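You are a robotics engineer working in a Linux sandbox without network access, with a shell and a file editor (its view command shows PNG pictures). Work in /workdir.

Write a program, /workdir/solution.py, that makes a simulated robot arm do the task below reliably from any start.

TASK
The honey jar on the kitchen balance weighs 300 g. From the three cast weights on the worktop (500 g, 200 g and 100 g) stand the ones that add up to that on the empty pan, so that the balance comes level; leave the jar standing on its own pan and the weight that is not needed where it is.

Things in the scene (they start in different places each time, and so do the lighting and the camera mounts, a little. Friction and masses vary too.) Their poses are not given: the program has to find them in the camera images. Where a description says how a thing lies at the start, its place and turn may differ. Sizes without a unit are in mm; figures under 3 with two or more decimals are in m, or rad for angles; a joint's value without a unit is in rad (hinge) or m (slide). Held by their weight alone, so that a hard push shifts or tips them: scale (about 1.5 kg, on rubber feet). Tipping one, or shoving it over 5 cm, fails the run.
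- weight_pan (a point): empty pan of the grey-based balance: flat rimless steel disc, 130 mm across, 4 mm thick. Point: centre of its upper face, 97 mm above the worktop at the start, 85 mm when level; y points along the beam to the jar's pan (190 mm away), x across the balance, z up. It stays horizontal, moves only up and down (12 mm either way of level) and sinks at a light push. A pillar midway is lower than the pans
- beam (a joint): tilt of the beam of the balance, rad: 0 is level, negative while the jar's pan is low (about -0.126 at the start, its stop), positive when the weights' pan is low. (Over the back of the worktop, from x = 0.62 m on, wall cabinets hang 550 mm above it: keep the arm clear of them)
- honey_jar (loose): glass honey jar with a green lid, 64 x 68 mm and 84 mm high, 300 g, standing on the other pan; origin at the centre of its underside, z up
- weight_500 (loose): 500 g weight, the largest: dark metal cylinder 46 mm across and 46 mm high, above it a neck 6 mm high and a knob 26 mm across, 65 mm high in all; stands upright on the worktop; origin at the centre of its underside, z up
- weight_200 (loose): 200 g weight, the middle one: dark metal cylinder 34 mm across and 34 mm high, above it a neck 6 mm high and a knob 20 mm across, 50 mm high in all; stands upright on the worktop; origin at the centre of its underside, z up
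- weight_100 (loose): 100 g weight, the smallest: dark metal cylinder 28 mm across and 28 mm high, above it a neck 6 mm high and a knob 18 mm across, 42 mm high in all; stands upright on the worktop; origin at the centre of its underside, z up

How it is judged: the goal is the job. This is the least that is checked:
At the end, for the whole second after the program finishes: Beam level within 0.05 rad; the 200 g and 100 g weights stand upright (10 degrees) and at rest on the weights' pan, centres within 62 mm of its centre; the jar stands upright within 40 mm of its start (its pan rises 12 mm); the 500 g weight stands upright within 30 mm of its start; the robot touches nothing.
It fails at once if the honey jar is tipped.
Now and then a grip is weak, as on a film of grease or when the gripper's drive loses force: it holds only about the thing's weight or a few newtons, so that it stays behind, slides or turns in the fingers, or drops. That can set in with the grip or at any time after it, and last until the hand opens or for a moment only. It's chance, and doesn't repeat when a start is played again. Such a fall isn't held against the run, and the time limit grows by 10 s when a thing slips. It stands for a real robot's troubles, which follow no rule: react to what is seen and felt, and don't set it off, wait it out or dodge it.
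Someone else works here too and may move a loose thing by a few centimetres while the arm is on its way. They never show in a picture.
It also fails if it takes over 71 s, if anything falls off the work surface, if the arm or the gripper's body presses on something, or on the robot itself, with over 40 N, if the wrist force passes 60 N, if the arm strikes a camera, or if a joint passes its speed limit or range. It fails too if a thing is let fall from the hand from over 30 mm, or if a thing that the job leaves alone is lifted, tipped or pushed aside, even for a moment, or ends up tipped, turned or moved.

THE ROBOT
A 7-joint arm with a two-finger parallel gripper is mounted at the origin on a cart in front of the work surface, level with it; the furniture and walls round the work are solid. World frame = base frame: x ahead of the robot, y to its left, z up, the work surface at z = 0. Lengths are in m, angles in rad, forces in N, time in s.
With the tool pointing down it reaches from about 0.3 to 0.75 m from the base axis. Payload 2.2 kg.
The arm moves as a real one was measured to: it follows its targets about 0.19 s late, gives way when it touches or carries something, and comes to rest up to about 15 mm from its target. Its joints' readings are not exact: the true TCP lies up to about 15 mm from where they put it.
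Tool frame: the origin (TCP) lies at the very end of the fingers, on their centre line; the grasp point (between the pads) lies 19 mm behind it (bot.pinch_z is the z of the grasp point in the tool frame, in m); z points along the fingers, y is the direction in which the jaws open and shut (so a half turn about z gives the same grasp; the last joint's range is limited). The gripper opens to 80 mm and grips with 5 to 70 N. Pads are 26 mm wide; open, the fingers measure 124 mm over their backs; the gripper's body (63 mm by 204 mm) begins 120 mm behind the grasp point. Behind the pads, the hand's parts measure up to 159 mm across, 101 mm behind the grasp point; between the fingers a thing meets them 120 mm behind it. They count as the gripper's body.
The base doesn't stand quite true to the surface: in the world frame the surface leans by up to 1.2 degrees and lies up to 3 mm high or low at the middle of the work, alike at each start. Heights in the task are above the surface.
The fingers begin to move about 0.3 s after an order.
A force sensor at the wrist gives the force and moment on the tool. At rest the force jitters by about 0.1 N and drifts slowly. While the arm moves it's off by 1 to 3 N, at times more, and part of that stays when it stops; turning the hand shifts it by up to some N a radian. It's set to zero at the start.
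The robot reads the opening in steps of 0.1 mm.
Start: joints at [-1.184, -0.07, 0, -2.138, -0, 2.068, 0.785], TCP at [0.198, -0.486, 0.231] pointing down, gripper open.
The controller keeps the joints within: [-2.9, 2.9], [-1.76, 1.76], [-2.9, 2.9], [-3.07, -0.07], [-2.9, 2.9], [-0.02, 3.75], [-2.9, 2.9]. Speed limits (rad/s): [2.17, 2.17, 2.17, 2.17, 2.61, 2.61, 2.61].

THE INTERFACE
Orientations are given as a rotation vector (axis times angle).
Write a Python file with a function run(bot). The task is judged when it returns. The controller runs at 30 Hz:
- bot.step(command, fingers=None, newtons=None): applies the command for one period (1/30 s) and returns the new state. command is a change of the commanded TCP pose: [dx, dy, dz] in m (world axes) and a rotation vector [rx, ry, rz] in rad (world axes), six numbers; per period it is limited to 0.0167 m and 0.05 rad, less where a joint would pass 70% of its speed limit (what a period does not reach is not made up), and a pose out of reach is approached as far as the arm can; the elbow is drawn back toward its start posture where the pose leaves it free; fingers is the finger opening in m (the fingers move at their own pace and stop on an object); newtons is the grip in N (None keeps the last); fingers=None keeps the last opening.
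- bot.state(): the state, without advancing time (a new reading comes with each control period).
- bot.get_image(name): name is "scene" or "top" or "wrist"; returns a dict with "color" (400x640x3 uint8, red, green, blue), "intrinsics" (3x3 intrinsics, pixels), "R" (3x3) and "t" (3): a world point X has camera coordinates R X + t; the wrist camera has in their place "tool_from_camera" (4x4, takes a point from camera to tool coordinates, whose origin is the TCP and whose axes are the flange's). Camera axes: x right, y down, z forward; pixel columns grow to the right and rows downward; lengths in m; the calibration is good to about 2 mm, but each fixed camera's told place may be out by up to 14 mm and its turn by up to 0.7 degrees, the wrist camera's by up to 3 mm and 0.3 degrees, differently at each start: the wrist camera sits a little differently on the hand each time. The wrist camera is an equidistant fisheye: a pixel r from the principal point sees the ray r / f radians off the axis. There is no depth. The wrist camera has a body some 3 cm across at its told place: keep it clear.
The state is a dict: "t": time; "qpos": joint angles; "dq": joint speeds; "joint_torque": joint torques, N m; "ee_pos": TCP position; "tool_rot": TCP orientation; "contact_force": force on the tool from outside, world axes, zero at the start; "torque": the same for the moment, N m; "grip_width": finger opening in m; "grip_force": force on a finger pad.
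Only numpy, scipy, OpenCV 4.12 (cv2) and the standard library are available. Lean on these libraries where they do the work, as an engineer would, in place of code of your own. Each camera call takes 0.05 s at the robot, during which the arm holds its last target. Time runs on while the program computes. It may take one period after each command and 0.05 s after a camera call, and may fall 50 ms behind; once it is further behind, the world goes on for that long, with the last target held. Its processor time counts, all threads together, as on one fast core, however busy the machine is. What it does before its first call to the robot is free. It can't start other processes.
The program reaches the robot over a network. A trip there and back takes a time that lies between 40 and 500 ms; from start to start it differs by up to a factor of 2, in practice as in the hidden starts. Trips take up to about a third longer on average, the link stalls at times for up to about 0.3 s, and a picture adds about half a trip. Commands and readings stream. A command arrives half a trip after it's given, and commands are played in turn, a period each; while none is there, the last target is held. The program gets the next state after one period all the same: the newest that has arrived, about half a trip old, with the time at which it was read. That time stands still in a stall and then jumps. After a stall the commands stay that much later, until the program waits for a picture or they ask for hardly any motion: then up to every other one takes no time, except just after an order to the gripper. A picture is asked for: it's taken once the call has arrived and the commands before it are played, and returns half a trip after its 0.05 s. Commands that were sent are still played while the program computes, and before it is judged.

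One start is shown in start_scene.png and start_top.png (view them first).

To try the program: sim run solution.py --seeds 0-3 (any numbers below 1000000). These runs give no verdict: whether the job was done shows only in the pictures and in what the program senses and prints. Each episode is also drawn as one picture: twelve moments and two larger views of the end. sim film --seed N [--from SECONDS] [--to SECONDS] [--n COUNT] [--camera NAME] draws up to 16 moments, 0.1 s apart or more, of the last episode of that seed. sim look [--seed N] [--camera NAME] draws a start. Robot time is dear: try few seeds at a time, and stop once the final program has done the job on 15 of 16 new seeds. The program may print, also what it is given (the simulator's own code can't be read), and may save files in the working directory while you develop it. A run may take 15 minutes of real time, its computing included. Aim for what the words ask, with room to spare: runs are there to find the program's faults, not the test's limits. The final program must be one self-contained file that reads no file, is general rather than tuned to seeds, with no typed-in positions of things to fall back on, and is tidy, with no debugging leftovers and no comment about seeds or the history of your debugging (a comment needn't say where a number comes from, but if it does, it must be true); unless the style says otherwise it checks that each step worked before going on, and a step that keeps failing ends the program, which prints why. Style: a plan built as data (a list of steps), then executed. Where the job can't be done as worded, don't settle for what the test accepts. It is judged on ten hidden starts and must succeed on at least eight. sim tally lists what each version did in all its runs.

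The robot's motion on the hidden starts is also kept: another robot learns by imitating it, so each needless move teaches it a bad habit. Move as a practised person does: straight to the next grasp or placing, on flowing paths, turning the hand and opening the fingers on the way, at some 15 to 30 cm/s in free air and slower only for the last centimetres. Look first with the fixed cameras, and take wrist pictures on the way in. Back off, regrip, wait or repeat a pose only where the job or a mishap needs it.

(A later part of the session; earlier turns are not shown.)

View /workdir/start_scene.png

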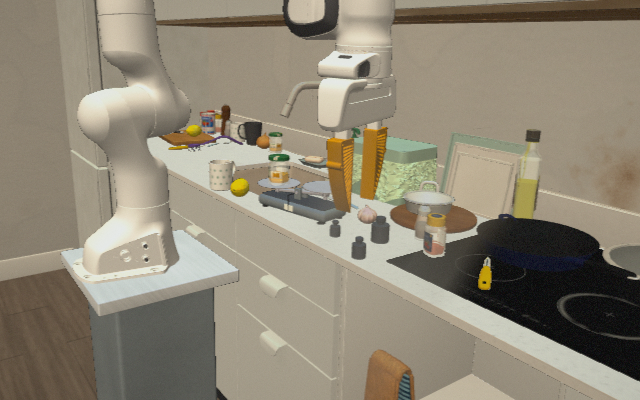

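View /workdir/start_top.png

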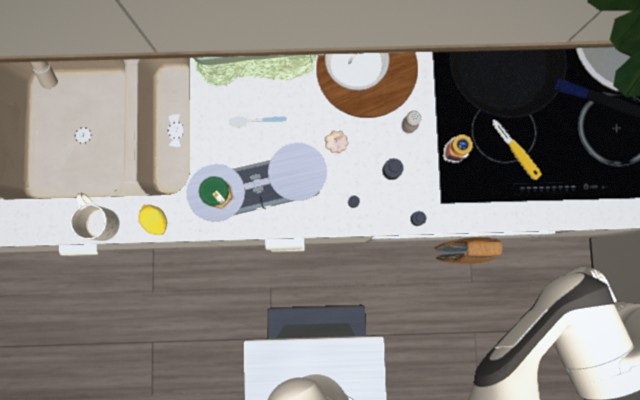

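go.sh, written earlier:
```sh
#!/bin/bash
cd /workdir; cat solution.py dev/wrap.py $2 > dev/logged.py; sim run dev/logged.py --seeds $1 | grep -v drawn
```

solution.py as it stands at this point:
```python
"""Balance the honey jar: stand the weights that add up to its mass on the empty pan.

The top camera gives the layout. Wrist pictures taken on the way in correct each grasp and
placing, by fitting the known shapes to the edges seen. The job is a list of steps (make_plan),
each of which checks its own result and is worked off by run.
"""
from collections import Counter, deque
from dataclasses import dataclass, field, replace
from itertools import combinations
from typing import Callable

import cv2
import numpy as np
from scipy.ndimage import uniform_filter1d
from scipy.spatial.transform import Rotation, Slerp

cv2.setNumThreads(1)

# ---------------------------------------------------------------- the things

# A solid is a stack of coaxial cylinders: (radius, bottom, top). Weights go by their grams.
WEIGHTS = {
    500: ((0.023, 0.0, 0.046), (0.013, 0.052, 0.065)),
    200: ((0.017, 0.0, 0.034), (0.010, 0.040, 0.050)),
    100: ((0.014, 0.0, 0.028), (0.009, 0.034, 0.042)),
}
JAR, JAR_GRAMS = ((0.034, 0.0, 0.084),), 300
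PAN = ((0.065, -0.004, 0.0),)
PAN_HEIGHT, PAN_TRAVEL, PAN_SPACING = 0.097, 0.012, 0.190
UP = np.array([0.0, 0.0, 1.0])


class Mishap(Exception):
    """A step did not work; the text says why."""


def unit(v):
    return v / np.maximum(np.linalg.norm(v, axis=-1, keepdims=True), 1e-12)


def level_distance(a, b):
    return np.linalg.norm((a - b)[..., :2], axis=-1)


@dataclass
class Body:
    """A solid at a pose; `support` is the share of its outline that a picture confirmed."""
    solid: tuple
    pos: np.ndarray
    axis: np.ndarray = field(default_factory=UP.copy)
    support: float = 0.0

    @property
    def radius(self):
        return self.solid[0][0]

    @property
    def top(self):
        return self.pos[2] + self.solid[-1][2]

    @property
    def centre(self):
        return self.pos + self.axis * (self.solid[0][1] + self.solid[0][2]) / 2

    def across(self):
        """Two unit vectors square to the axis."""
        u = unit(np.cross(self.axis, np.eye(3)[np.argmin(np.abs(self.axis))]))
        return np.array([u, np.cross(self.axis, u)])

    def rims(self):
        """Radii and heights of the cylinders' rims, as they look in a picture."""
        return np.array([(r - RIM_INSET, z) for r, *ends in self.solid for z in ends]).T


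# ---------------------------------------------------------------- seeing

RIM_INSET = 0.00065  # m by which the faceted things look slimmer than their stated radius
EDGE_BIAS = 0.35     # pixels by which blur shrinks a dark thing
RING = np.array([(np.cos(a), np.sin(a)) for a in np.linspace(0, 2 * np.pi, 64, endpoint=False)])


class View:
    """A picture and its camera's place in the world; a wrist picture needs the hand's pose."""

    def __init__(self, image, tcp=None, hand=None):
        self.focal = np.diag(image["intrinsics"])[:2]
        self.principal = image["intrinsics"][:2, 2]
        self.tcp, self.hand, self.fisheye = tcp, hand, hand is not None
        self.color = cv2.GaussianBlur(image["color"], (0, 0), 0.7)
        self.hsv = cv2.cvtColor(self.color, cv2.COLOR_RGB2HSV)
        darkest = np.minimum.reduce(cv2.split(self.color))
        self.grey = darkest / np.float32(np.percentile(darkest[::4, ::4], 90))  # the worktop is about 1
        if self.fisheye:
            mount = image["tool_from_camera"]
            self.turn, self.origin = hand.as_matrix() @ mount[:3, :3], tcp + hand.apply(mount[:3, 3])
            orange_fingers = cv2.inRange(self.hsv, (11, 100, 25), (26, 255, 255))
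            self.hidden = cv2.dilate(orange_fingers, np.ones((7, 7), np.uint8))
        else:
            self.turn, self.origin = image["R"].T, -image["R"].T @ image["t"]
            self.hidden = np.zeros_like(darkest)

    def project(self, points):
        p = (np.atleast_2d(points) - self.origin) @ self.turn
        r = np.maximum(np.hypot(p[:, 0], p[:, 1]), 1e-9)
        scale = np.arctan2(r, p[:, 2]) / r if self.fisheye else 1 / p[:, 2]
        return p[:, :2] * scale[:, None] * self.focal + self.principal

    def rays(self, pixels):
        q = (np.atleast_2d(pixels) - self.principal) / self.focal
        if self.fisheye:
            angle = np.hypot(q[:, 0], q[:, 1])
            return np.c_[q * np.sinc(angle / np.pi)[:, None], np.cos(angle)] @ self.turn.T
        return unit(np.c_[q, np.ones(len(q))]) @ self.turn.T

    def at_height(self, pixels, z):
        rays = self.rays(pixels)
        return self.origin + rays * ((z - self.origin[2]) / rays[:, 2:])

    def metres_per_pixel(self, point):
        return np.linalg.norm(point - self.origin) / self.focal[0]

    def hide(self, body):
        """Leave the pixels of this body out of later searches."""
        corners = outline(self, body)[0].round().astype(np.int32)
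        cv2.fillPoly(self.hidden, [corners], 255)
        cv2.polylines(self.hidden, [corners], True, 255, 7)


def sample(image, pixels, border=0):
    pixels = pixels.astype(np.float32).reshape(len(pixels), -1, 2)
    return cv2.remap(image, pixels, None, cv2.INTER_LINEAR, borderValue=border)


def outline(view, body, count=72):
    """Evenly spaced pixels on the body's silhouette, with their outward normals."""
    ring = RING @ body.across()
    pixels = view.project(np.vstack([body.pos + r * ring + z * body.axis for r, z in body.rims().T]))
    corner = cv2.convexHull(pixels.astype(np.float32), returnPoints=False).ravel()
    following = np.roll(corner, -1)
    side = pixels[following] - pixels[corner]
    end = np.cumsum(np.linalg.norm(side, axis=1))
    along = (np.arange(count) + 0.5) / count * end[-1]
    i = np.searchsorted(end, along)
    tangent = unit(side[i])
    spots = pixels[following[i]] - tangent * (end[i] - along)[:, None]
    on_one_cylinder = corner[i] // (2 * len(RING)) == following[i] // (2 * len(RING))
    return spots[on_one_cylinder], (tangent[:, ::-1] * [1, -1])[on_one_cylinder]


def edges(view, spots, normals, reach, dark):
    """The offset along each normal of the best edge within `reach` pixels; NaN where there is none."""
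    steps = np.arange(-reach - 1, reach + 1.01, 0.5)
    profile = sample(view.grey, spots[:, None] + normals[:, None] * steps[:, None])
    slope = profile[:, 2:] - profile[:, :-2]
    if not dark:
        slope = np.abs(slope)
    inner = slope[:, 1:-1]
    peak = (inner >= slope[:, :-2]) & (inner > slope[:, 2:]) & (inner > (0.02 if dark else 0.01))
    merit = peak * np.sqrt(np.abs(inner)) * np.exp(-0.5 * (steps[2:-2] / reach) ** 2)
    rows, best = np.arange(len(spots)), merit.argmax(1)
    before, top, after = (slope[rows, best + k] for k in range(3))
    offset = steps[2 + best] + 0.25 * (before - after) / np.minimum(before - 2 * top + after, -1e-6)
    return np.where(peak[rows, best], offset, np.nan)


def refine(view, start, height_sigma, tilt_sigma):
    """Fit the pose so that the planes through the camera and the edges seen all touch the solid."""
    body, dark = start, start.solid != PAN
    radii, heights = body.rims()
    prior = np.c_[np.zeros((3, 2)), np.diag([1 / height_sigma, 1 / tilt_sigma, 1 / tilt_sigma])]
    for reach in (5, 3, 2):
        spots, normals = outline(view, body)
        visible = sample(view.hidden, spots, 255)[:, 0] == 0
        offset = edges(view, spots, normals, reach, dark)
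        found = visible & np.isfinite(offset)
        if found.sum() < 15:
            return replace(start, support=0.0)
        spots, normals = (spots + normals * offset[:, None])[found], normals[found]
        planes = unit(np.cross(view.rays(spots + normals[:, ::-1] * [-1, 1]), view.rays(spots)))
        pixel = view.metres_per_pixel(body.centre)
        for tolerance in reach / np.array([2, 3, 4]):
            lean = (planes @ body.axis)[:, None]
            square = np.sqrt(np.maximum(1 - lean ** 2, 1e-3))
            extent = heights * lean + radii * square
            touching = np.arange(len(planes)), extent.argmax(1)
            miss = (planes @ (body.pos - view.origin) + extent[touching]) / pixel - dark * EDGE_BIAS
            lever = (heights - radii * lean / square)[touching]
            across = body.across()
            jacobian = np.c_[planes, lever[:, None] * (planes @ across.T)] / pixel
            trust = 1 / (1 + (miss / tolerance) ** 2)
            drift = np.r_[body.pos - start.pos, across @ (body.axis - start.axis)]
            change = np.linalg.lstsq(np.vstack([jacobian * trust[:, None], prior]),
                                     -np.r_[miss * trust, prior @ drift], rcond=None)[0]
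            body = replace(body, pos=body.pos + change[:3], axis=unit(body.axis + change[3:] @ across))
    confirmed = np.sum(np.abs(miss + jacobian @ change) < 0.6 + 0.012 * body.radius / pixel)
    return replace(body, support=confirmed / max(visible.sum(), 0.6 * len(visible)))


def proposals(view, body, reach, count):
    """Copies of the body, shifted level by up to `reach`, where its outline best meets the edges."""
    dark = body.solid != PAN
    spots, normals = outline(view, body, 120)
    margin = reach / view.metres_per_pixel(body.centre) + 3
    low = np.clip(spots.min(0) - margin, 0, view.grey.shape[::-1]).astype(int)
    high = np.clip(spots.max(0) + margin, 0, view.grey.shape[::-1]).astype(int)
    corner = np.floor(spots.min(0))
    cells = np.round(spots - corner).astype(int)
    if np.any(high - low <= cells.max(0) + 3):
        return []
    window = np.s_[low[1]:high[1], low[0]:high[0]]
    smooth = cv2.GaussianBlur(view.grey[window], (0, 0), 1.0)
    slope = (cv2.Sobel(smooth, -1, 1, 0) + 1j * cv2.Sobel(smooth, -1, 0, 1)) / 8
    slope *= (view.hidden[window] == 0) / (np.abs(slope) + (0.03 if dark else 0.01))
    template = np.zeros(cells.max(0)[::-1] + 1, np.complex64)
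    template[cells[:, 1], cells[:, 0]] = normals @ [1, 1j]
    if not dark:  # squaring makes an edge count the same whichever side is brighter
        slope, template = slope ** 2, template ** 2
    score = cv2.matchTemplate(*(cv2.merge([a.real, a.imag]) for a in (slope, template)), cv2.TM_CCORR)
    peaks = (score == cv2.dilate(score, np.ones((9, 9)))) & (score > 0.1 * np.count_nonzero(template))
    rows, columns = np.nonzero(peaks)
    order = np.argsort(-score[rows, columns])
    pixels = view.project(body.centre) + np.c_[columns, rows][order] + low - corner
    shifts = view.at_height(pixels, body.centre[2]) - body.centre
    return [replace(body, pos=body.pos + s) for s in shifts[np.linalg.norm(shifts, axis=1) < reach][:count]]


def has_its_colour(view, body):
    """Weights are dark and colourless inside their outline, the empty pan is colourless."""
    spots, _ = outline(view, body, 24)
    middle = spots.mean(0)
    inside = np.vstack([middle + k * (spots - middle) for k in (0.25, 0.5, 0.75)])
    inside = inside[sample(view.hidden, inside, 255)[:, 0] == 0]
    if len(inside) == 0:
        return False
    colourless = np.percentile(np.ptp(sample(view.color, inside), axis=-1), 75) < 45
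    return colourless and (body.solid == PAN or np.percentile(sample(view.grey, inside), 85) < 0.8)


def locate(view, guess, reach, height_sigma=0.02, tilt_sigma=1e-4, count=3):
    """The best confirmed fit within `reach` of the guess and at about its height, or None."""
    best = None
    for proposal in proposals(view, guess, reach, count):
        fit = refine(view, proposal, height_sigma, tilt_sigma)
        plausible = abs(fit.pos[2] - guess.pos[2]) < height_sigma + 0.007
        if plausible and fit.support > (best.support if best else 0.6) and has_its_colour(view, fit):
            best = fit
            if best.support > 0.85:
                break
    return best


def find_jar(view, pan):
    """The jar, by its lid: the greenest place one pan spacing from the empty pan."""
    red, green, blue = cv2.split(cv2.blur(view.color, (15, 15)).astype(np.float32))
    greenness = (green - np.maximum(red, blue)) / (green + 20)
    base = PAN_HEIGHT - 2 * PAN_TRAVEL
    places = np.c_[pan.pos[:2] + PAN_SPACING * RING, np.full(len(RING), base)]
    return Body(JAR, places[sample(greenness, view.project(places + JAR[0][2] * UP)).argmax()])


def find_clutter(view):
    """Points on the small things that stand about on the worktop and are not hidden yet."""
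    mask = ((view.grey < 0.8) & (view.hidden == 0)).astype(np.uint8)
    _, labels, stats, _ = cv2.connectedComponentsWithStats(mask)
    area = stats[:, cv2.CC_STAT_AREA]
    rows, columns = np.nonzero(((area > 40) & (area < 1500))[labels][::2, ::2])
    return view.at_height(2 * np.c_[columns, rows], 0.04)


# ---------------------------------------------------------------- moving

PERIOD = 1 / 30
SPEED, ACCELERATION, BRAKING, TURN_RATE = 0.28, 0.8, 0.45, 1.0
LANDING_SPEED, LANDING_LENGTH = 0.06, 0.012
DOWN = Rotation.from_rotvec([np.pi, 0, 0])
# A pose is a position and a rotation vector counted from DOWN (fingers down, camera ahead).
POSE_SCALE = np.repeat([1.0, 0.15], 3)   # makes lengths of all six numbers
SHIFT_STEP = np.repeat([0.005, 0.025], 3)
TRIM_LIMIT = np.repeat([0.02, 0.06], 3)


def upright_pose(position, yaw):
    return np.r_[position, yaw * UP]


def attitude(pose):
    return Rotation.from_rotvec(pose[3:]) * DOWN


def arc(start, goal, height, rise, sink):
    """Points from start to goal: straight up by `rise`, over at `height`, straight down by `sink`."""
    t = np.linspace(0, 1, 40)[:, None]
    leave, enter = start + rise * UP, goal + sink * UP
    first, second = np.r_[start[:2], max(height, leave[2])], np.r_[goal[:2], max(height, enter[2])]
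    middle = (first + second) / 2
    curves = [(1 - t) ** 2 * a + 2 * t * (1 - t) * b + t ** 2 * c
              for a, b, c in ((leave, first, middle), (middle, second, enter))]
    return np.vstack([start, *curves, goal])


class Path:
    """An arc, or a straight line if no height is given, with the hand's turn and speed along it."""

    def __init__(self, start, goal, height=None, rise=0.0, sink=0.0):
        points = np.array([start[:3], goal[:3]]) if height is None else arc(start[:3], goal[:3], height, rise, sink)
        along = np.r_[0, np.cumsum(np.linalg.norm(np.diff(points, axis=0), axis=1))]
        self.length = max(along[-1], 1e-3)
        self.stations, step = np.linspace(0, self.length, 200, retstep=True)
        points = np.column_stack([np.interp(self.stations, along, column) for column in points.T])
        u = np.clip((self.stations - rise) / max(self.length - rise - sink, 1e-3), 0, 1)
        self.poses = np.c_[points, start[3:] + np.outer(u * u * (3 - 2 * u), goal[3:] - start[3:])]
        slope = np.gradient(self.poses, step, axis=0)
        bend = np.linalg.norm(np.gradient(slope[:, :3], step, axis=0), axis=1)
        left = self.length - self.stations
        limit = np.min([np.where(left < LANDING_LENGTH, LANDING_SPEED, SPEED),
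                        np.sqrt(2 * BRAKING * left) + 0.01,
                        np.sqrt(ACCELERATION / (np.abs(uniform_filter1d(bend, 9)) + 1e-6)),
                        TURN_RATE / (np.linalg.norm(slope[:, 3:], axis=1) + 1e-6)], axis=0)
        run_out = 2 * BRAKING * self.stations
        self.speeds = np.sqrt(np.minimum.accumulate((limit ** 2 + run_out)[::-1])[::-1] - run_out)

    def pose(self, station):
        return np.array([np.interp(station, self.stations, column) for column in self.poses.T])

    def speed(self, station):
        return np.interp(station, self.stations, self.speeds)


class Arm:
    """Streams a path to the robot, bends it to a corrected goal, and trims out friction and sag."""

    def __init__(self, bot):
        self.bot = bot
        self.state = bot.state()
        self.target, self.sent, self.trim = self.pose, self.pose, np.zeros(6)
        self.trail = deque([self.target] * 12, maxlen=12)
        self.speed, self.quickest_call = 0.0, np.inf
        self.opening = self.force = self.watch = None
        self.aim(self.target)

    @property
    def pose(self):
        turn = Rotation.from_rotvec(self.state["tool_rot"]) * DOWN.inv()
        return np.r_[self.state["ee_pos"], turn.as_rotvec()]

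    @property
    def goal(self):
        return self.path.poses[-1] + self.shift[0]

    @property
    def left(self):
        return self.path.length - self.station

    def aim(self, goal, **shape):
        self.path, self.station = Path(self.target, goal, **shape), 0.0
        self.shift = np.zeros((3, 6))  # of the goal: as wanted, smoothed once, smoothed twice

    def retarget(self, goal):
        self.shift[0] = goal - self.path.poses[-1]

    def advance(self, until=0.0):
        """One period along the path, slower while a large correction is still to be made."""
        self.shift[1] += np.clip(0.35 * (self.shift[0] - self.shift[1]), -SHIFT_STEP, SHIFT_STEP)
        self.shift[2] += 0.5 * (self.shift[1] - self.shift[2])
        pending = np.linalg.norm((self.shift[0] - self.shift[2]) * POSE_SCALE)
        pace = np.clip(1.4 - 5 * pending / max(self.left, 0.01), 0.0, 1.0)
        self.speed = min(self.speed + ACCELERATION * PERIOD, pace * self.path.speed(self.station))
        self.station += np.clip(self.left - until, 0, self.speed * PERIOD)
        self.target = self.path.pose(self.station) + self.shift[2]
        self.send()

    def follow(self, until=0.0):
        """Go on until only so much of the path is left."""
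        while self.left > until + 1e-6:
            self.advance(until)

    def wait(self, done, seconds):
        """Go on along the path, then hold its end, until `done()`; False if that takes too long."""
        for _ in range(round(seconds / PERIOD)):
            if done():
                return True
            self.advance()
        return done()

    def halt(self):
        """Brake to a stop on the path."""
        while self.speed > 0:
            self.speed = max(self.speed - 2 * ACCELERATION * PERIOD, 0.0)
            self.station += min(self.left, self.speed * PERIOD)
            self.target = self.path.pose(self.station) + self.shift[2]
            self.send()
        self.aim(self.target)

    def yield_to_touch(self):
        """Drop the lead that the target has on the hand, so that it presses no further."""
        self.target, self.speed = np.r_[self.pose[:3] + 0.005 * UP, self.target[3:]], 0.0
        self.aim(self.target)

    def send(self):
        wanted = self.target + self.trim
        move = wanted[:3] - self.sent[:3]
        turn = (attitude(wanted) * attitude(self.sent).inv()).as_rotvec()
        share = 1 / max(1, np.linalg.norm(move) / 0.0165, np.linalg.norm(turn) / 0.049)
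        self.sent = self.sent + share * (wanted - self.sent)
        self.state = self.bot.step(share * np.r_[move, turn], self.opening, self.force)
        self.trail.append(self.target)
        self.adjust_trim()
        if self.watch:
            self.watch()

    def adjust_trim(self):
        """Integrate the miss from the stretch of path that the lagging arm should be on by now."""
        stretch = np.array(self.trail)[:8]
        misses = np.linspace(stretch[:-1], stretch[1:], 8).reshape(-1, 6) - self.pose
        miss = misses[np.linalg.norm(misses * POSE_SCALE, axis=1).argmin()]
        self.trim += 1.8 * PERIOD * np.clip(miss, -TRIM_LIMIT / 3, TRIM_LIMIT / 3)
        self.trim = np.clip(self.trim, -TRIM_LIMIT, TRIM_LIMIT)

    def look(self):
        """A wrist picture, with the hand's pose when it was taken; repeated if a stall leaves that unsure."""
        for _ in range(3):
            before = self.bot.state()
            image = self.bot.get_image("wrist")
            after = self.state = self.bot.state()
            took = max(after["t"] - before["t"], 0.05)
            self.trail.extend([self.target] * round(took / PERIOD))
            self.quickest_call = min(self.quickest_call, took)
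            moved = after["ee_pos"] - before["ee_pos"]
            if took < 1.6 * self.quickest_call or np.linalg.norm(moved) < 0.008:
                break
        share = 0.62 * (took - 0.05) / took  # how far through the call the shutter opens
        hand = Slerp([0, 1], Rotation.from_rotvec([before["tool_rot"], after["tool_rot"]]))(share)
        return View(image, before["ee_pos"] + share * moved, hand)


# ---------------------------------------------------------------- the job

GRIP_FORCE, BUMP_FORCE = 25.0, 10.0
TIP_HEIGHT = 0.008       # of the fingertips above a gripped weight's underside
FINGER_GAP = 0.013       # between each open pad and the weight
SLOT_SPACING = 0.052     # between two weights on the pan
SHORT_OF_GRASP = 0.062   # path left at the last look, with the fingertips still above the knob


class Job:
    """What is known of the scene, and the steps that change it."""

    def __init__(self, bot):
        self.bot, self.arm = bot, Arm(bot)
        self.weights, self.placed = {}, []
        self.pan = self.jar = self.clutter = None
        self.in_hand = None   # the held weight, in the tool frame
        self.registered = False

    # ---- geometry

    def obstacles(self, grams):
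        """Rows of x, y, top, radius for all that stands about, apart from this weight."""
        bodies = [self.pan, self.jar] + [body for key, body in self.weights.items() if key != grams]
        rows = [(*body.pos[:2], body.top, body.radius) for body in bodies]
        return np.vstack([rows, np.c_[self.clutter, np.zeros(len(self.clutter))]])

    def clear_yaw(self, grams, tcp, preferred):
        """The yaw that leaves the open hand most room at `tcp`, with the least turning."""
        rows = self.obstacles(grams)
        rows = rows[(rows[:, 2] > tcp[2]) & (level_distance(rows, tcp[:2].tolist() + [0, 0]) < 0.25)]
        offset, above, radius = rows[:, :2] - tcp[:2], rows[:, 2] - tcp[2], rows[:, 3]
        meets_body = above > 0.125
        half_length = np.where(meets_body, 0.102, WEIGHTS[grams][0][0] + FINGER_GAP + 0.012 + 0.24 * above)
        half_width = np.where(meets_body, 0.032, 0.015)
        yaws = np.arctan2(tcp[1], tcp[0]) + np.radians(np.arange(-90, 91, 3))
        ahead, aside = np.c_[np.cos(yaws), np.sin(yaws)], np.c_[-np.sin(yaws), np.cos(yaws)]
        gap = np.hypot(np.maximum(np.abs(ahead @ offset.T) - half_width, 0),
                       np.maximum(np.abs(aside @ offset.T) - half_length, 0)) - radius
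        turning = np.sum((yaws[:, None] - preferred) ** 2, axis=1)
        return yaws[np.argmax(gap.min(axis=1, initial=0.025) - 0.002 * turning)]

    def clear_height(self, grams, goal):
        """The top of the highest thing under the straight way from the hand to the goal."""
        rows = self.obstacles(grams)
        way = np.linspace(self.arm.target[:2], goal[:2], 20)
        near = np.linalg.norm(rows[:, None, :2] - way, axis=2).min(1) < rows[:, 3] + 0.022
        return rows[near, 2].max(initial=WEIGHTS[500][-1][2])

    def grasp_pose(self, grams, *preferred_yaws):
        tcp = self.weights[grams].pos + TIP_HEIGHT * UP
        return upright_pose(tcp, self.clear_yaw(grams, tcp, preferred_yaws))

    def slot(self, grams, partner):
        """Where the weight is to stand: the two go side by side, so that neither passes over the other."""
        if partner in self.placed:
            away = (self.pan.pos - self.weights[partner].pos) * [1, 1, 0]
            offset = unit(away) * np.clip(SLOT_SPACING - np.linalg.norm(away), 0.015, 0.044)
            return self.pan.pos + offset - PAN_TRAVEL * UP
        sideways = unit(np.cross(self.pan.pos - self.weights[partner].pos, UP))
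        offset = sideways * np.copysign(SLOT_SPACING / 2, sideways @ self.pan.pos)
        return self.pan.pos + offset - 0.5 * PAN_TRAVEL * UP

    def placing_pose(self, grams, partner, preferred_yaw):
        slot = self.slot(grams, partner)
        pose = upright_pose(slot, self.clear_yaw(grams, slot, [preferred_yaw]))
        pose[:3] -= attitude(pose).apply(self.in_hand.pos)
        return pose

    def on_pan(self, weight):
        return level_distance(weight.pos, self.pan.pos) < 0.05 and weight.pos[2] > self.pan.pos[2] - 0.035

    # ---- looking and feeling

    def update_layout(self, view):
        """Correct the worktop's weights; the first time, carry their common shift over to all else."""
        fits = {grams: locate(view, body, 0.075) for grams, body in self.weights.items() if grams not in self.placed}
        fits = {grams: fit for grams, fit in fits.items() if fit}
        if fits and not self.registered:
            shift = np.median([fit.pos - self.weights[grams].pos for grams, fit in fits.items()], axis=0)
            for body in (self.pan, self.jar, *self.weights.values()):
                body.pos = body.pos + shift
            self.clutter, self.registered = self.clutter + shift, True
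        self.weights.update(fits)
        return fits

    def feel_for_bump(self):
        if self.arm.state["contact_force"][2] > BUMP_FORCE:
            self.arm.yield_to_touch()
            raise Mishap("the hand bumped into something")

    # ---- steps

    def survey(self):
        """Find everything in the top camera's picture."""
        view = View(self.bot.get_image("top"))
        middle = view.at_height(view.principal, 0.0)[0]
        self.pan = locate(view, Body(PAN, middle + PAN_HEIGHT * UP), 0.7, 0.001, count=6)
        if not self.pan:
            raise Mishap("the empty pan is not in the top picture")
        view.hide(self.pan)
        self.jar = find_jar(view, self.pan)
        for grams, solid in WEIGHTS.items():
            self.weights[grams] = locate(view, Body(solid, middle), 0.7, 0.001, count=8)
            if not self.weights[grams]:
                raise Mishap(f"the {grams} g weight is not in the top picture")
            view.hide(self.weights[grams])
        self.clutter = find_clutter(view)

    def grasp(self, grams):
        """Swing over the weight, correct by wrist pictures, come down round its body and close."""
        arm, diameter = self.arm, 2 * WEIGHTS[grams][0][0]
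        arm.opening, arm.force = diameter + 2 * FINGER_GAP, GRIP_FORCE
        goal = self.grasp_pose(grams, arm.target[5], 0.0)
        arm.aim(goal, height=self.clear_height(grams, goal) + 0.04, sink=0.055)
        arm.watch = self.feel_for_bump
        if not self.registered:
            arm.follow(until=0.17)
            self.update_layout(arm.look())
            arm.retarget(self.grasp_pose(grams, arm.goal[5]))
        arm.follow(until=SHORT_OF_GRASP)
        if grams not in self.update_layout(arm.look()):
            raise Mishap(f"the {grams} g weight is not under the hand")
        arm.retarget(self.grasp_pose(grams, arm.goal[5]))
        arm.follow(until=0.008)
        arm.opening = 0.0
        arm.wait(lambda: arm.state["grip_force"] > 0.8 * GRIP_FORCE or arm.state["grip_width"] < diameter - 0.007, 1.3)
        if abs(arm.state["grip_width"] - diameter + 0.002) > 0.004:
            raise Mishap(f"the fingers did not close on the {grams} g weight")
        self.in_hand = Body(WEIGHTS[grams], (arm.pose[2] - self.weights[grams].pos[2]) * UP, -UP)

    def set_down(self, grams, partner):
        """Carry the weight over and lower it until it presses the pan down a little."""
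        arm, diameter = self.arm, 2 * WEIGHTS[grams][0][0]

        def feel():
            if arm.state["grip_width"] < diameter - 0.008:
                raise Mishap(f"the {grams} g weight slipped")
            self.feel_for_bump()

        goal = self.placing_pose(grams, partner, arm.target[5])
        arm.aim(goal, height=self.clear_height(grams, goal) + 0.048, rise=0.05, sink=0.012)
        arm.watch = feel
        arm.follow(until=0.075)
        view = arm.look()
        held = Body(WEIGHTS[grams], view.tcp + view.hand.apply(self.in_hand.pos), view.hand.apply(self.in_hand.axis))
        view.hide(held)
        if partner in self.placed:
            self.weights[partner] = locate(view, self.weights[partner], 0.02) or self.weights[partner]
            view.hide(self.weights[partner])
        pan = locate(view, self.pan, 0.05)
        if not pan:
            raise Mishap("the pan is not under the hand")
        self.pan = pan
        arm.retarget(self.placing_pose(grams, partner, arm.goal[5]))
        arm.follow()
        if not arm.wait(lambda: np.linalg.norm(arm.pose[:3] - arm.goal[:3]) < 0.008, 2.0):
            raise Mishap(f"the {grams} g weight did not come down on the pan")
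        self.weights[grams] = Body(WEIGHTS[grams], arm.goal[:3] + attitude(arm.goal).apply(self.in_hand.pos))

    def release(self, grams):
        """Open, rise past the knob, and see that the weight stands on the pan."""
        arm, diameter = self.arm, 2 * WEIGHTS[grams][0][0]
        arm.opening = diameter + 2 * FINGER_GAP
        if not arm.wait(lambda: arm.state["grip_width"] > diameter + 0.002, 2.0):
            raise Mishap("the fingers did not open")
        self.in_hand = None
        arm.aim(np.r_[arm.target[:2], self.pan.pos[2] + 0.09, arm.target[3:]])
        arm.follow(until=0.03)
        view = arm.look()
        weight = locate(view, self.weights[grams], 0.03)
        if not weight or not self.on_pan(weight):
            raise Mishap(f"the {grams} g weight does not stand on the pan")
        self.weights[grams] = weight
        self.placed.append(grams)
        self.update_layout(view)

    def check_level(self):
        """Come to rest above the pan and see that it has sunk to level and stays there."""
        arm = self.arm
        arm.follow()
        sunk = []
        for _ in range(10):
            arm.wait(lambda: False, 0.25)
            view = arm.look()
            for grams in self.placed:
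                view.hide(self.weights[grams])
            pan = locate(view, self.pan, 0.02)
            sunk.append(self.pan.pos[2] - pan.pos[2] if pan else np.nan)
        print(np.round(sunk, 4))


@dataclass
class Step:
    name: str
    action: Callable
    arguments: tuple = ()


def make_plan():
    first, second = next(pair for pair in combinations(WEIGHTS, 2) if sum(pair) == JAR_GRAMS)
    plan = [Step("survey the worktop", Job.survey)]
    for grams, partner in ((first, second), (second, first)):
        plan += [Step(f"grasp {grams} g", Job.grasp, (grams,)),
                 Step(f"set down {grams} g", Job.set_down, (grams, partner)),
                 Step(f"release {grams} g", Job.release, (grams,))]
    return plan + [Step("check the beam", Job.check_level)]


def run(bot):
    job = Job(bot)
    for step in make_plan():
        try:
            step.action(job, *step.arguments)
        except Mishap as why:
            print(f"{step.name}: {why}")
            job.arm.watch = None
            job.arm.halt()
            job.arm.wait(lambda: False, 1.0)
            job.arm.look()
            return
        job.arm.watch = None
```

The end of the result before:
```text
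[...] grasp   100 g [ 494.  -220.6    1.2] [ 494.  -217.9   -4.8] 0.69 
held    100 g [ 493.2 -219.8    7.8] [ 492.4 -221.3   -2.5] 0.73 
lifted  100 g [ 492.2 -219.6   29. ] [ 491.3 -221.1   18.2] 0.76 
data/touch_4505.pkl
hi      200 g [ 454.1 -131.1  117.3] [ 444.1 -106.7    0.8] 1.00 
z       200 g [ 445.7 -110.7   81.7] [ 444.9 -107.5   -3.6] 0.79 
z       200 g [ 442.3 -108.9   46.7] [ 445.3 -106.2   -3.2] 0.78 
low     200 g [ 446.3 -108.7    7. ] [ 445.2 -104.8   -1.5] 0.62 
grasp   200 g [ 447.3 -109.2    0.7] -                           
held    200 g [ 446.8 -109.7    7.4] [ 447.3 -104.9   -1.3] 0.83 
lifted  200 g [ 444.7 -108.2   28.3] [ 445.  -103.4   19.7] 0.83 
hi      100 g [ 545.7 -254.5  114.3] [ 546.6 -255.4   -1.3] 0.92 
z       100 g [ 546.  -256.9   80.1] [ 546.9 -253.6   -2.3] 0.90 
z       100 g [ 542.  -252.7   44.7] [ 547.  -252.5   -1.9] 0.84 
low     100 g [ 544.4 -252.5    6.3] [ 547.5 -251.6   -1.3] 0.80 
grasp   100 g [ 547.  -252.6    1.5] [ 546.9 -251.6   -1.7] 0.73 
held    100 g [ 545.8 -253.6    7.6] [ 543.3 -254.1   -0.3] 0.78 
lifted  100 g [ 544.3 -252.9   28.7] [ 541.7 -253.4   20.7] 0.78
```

```bash
cd /workdir; sed -i 's/initial=0.025/initial=0.02/' solution.py; dev/go.sh 0-3; ls -t pics | head -4
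```

```text
seed 0: ran (18.73 s, 0.12 s of it while the program computed)
  peaks (forces smoothed over 0.04 s; joint_speed as a share of its limit): {'wrist_N': 3.84, 'joint_speed': 0.29}
  printed:
    [0.0057 0.0056 0.0055 0.0054 0.0056 0.0051 0.0057 0.0054 0.0057 0.0056]
    log 19854694
seed 1: ran (7.58 s, 0.12 s of it while the program computed)
  peaks (forces smoothed over 0.04 s; joint_speed as a share of its limit): {'wrist_N': 3.88, 'joint_speed': 0.29}
  printed:
    set down 200 g: the pan is not under the hand
    log 19831111
seed 2: ran (20.0 s, 0.12 s of it while the program computed)
  peaks (forces smoothed over 0.04 s; joint_speed as a share of its limit): {'wrist_N': 3.78, 'joint_speed': 0.38}; upsets: ['weight_200 was moved 19 mm at 1.9 s']
  printed:
    [0.0073 0.0065 0.0065 0.0065 0.0068 0.0063 0.0065 0.0066 0.0064 0.0068]
    log 19859643
seed 3: ran (19.37 s, 0.1 s of it while the program computed)
  peaks (forces smoothed over 0.04 s; joint_speed as a share of its limit): {'wrist_N': 4.15, 'joint_speed': 0.38}; upsets: ['weight_200 was moved 25 mm at 1.3 s']
  printed:
    [0.0084 0.0086 0.008  0.0091 0.0096 0.0091 0.0094 0.0093 0.0086 0.0083]
    log 19856574
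4 run
film_17_3.png
film_17_2.png
film_17_1.png
film_17_0.png
```

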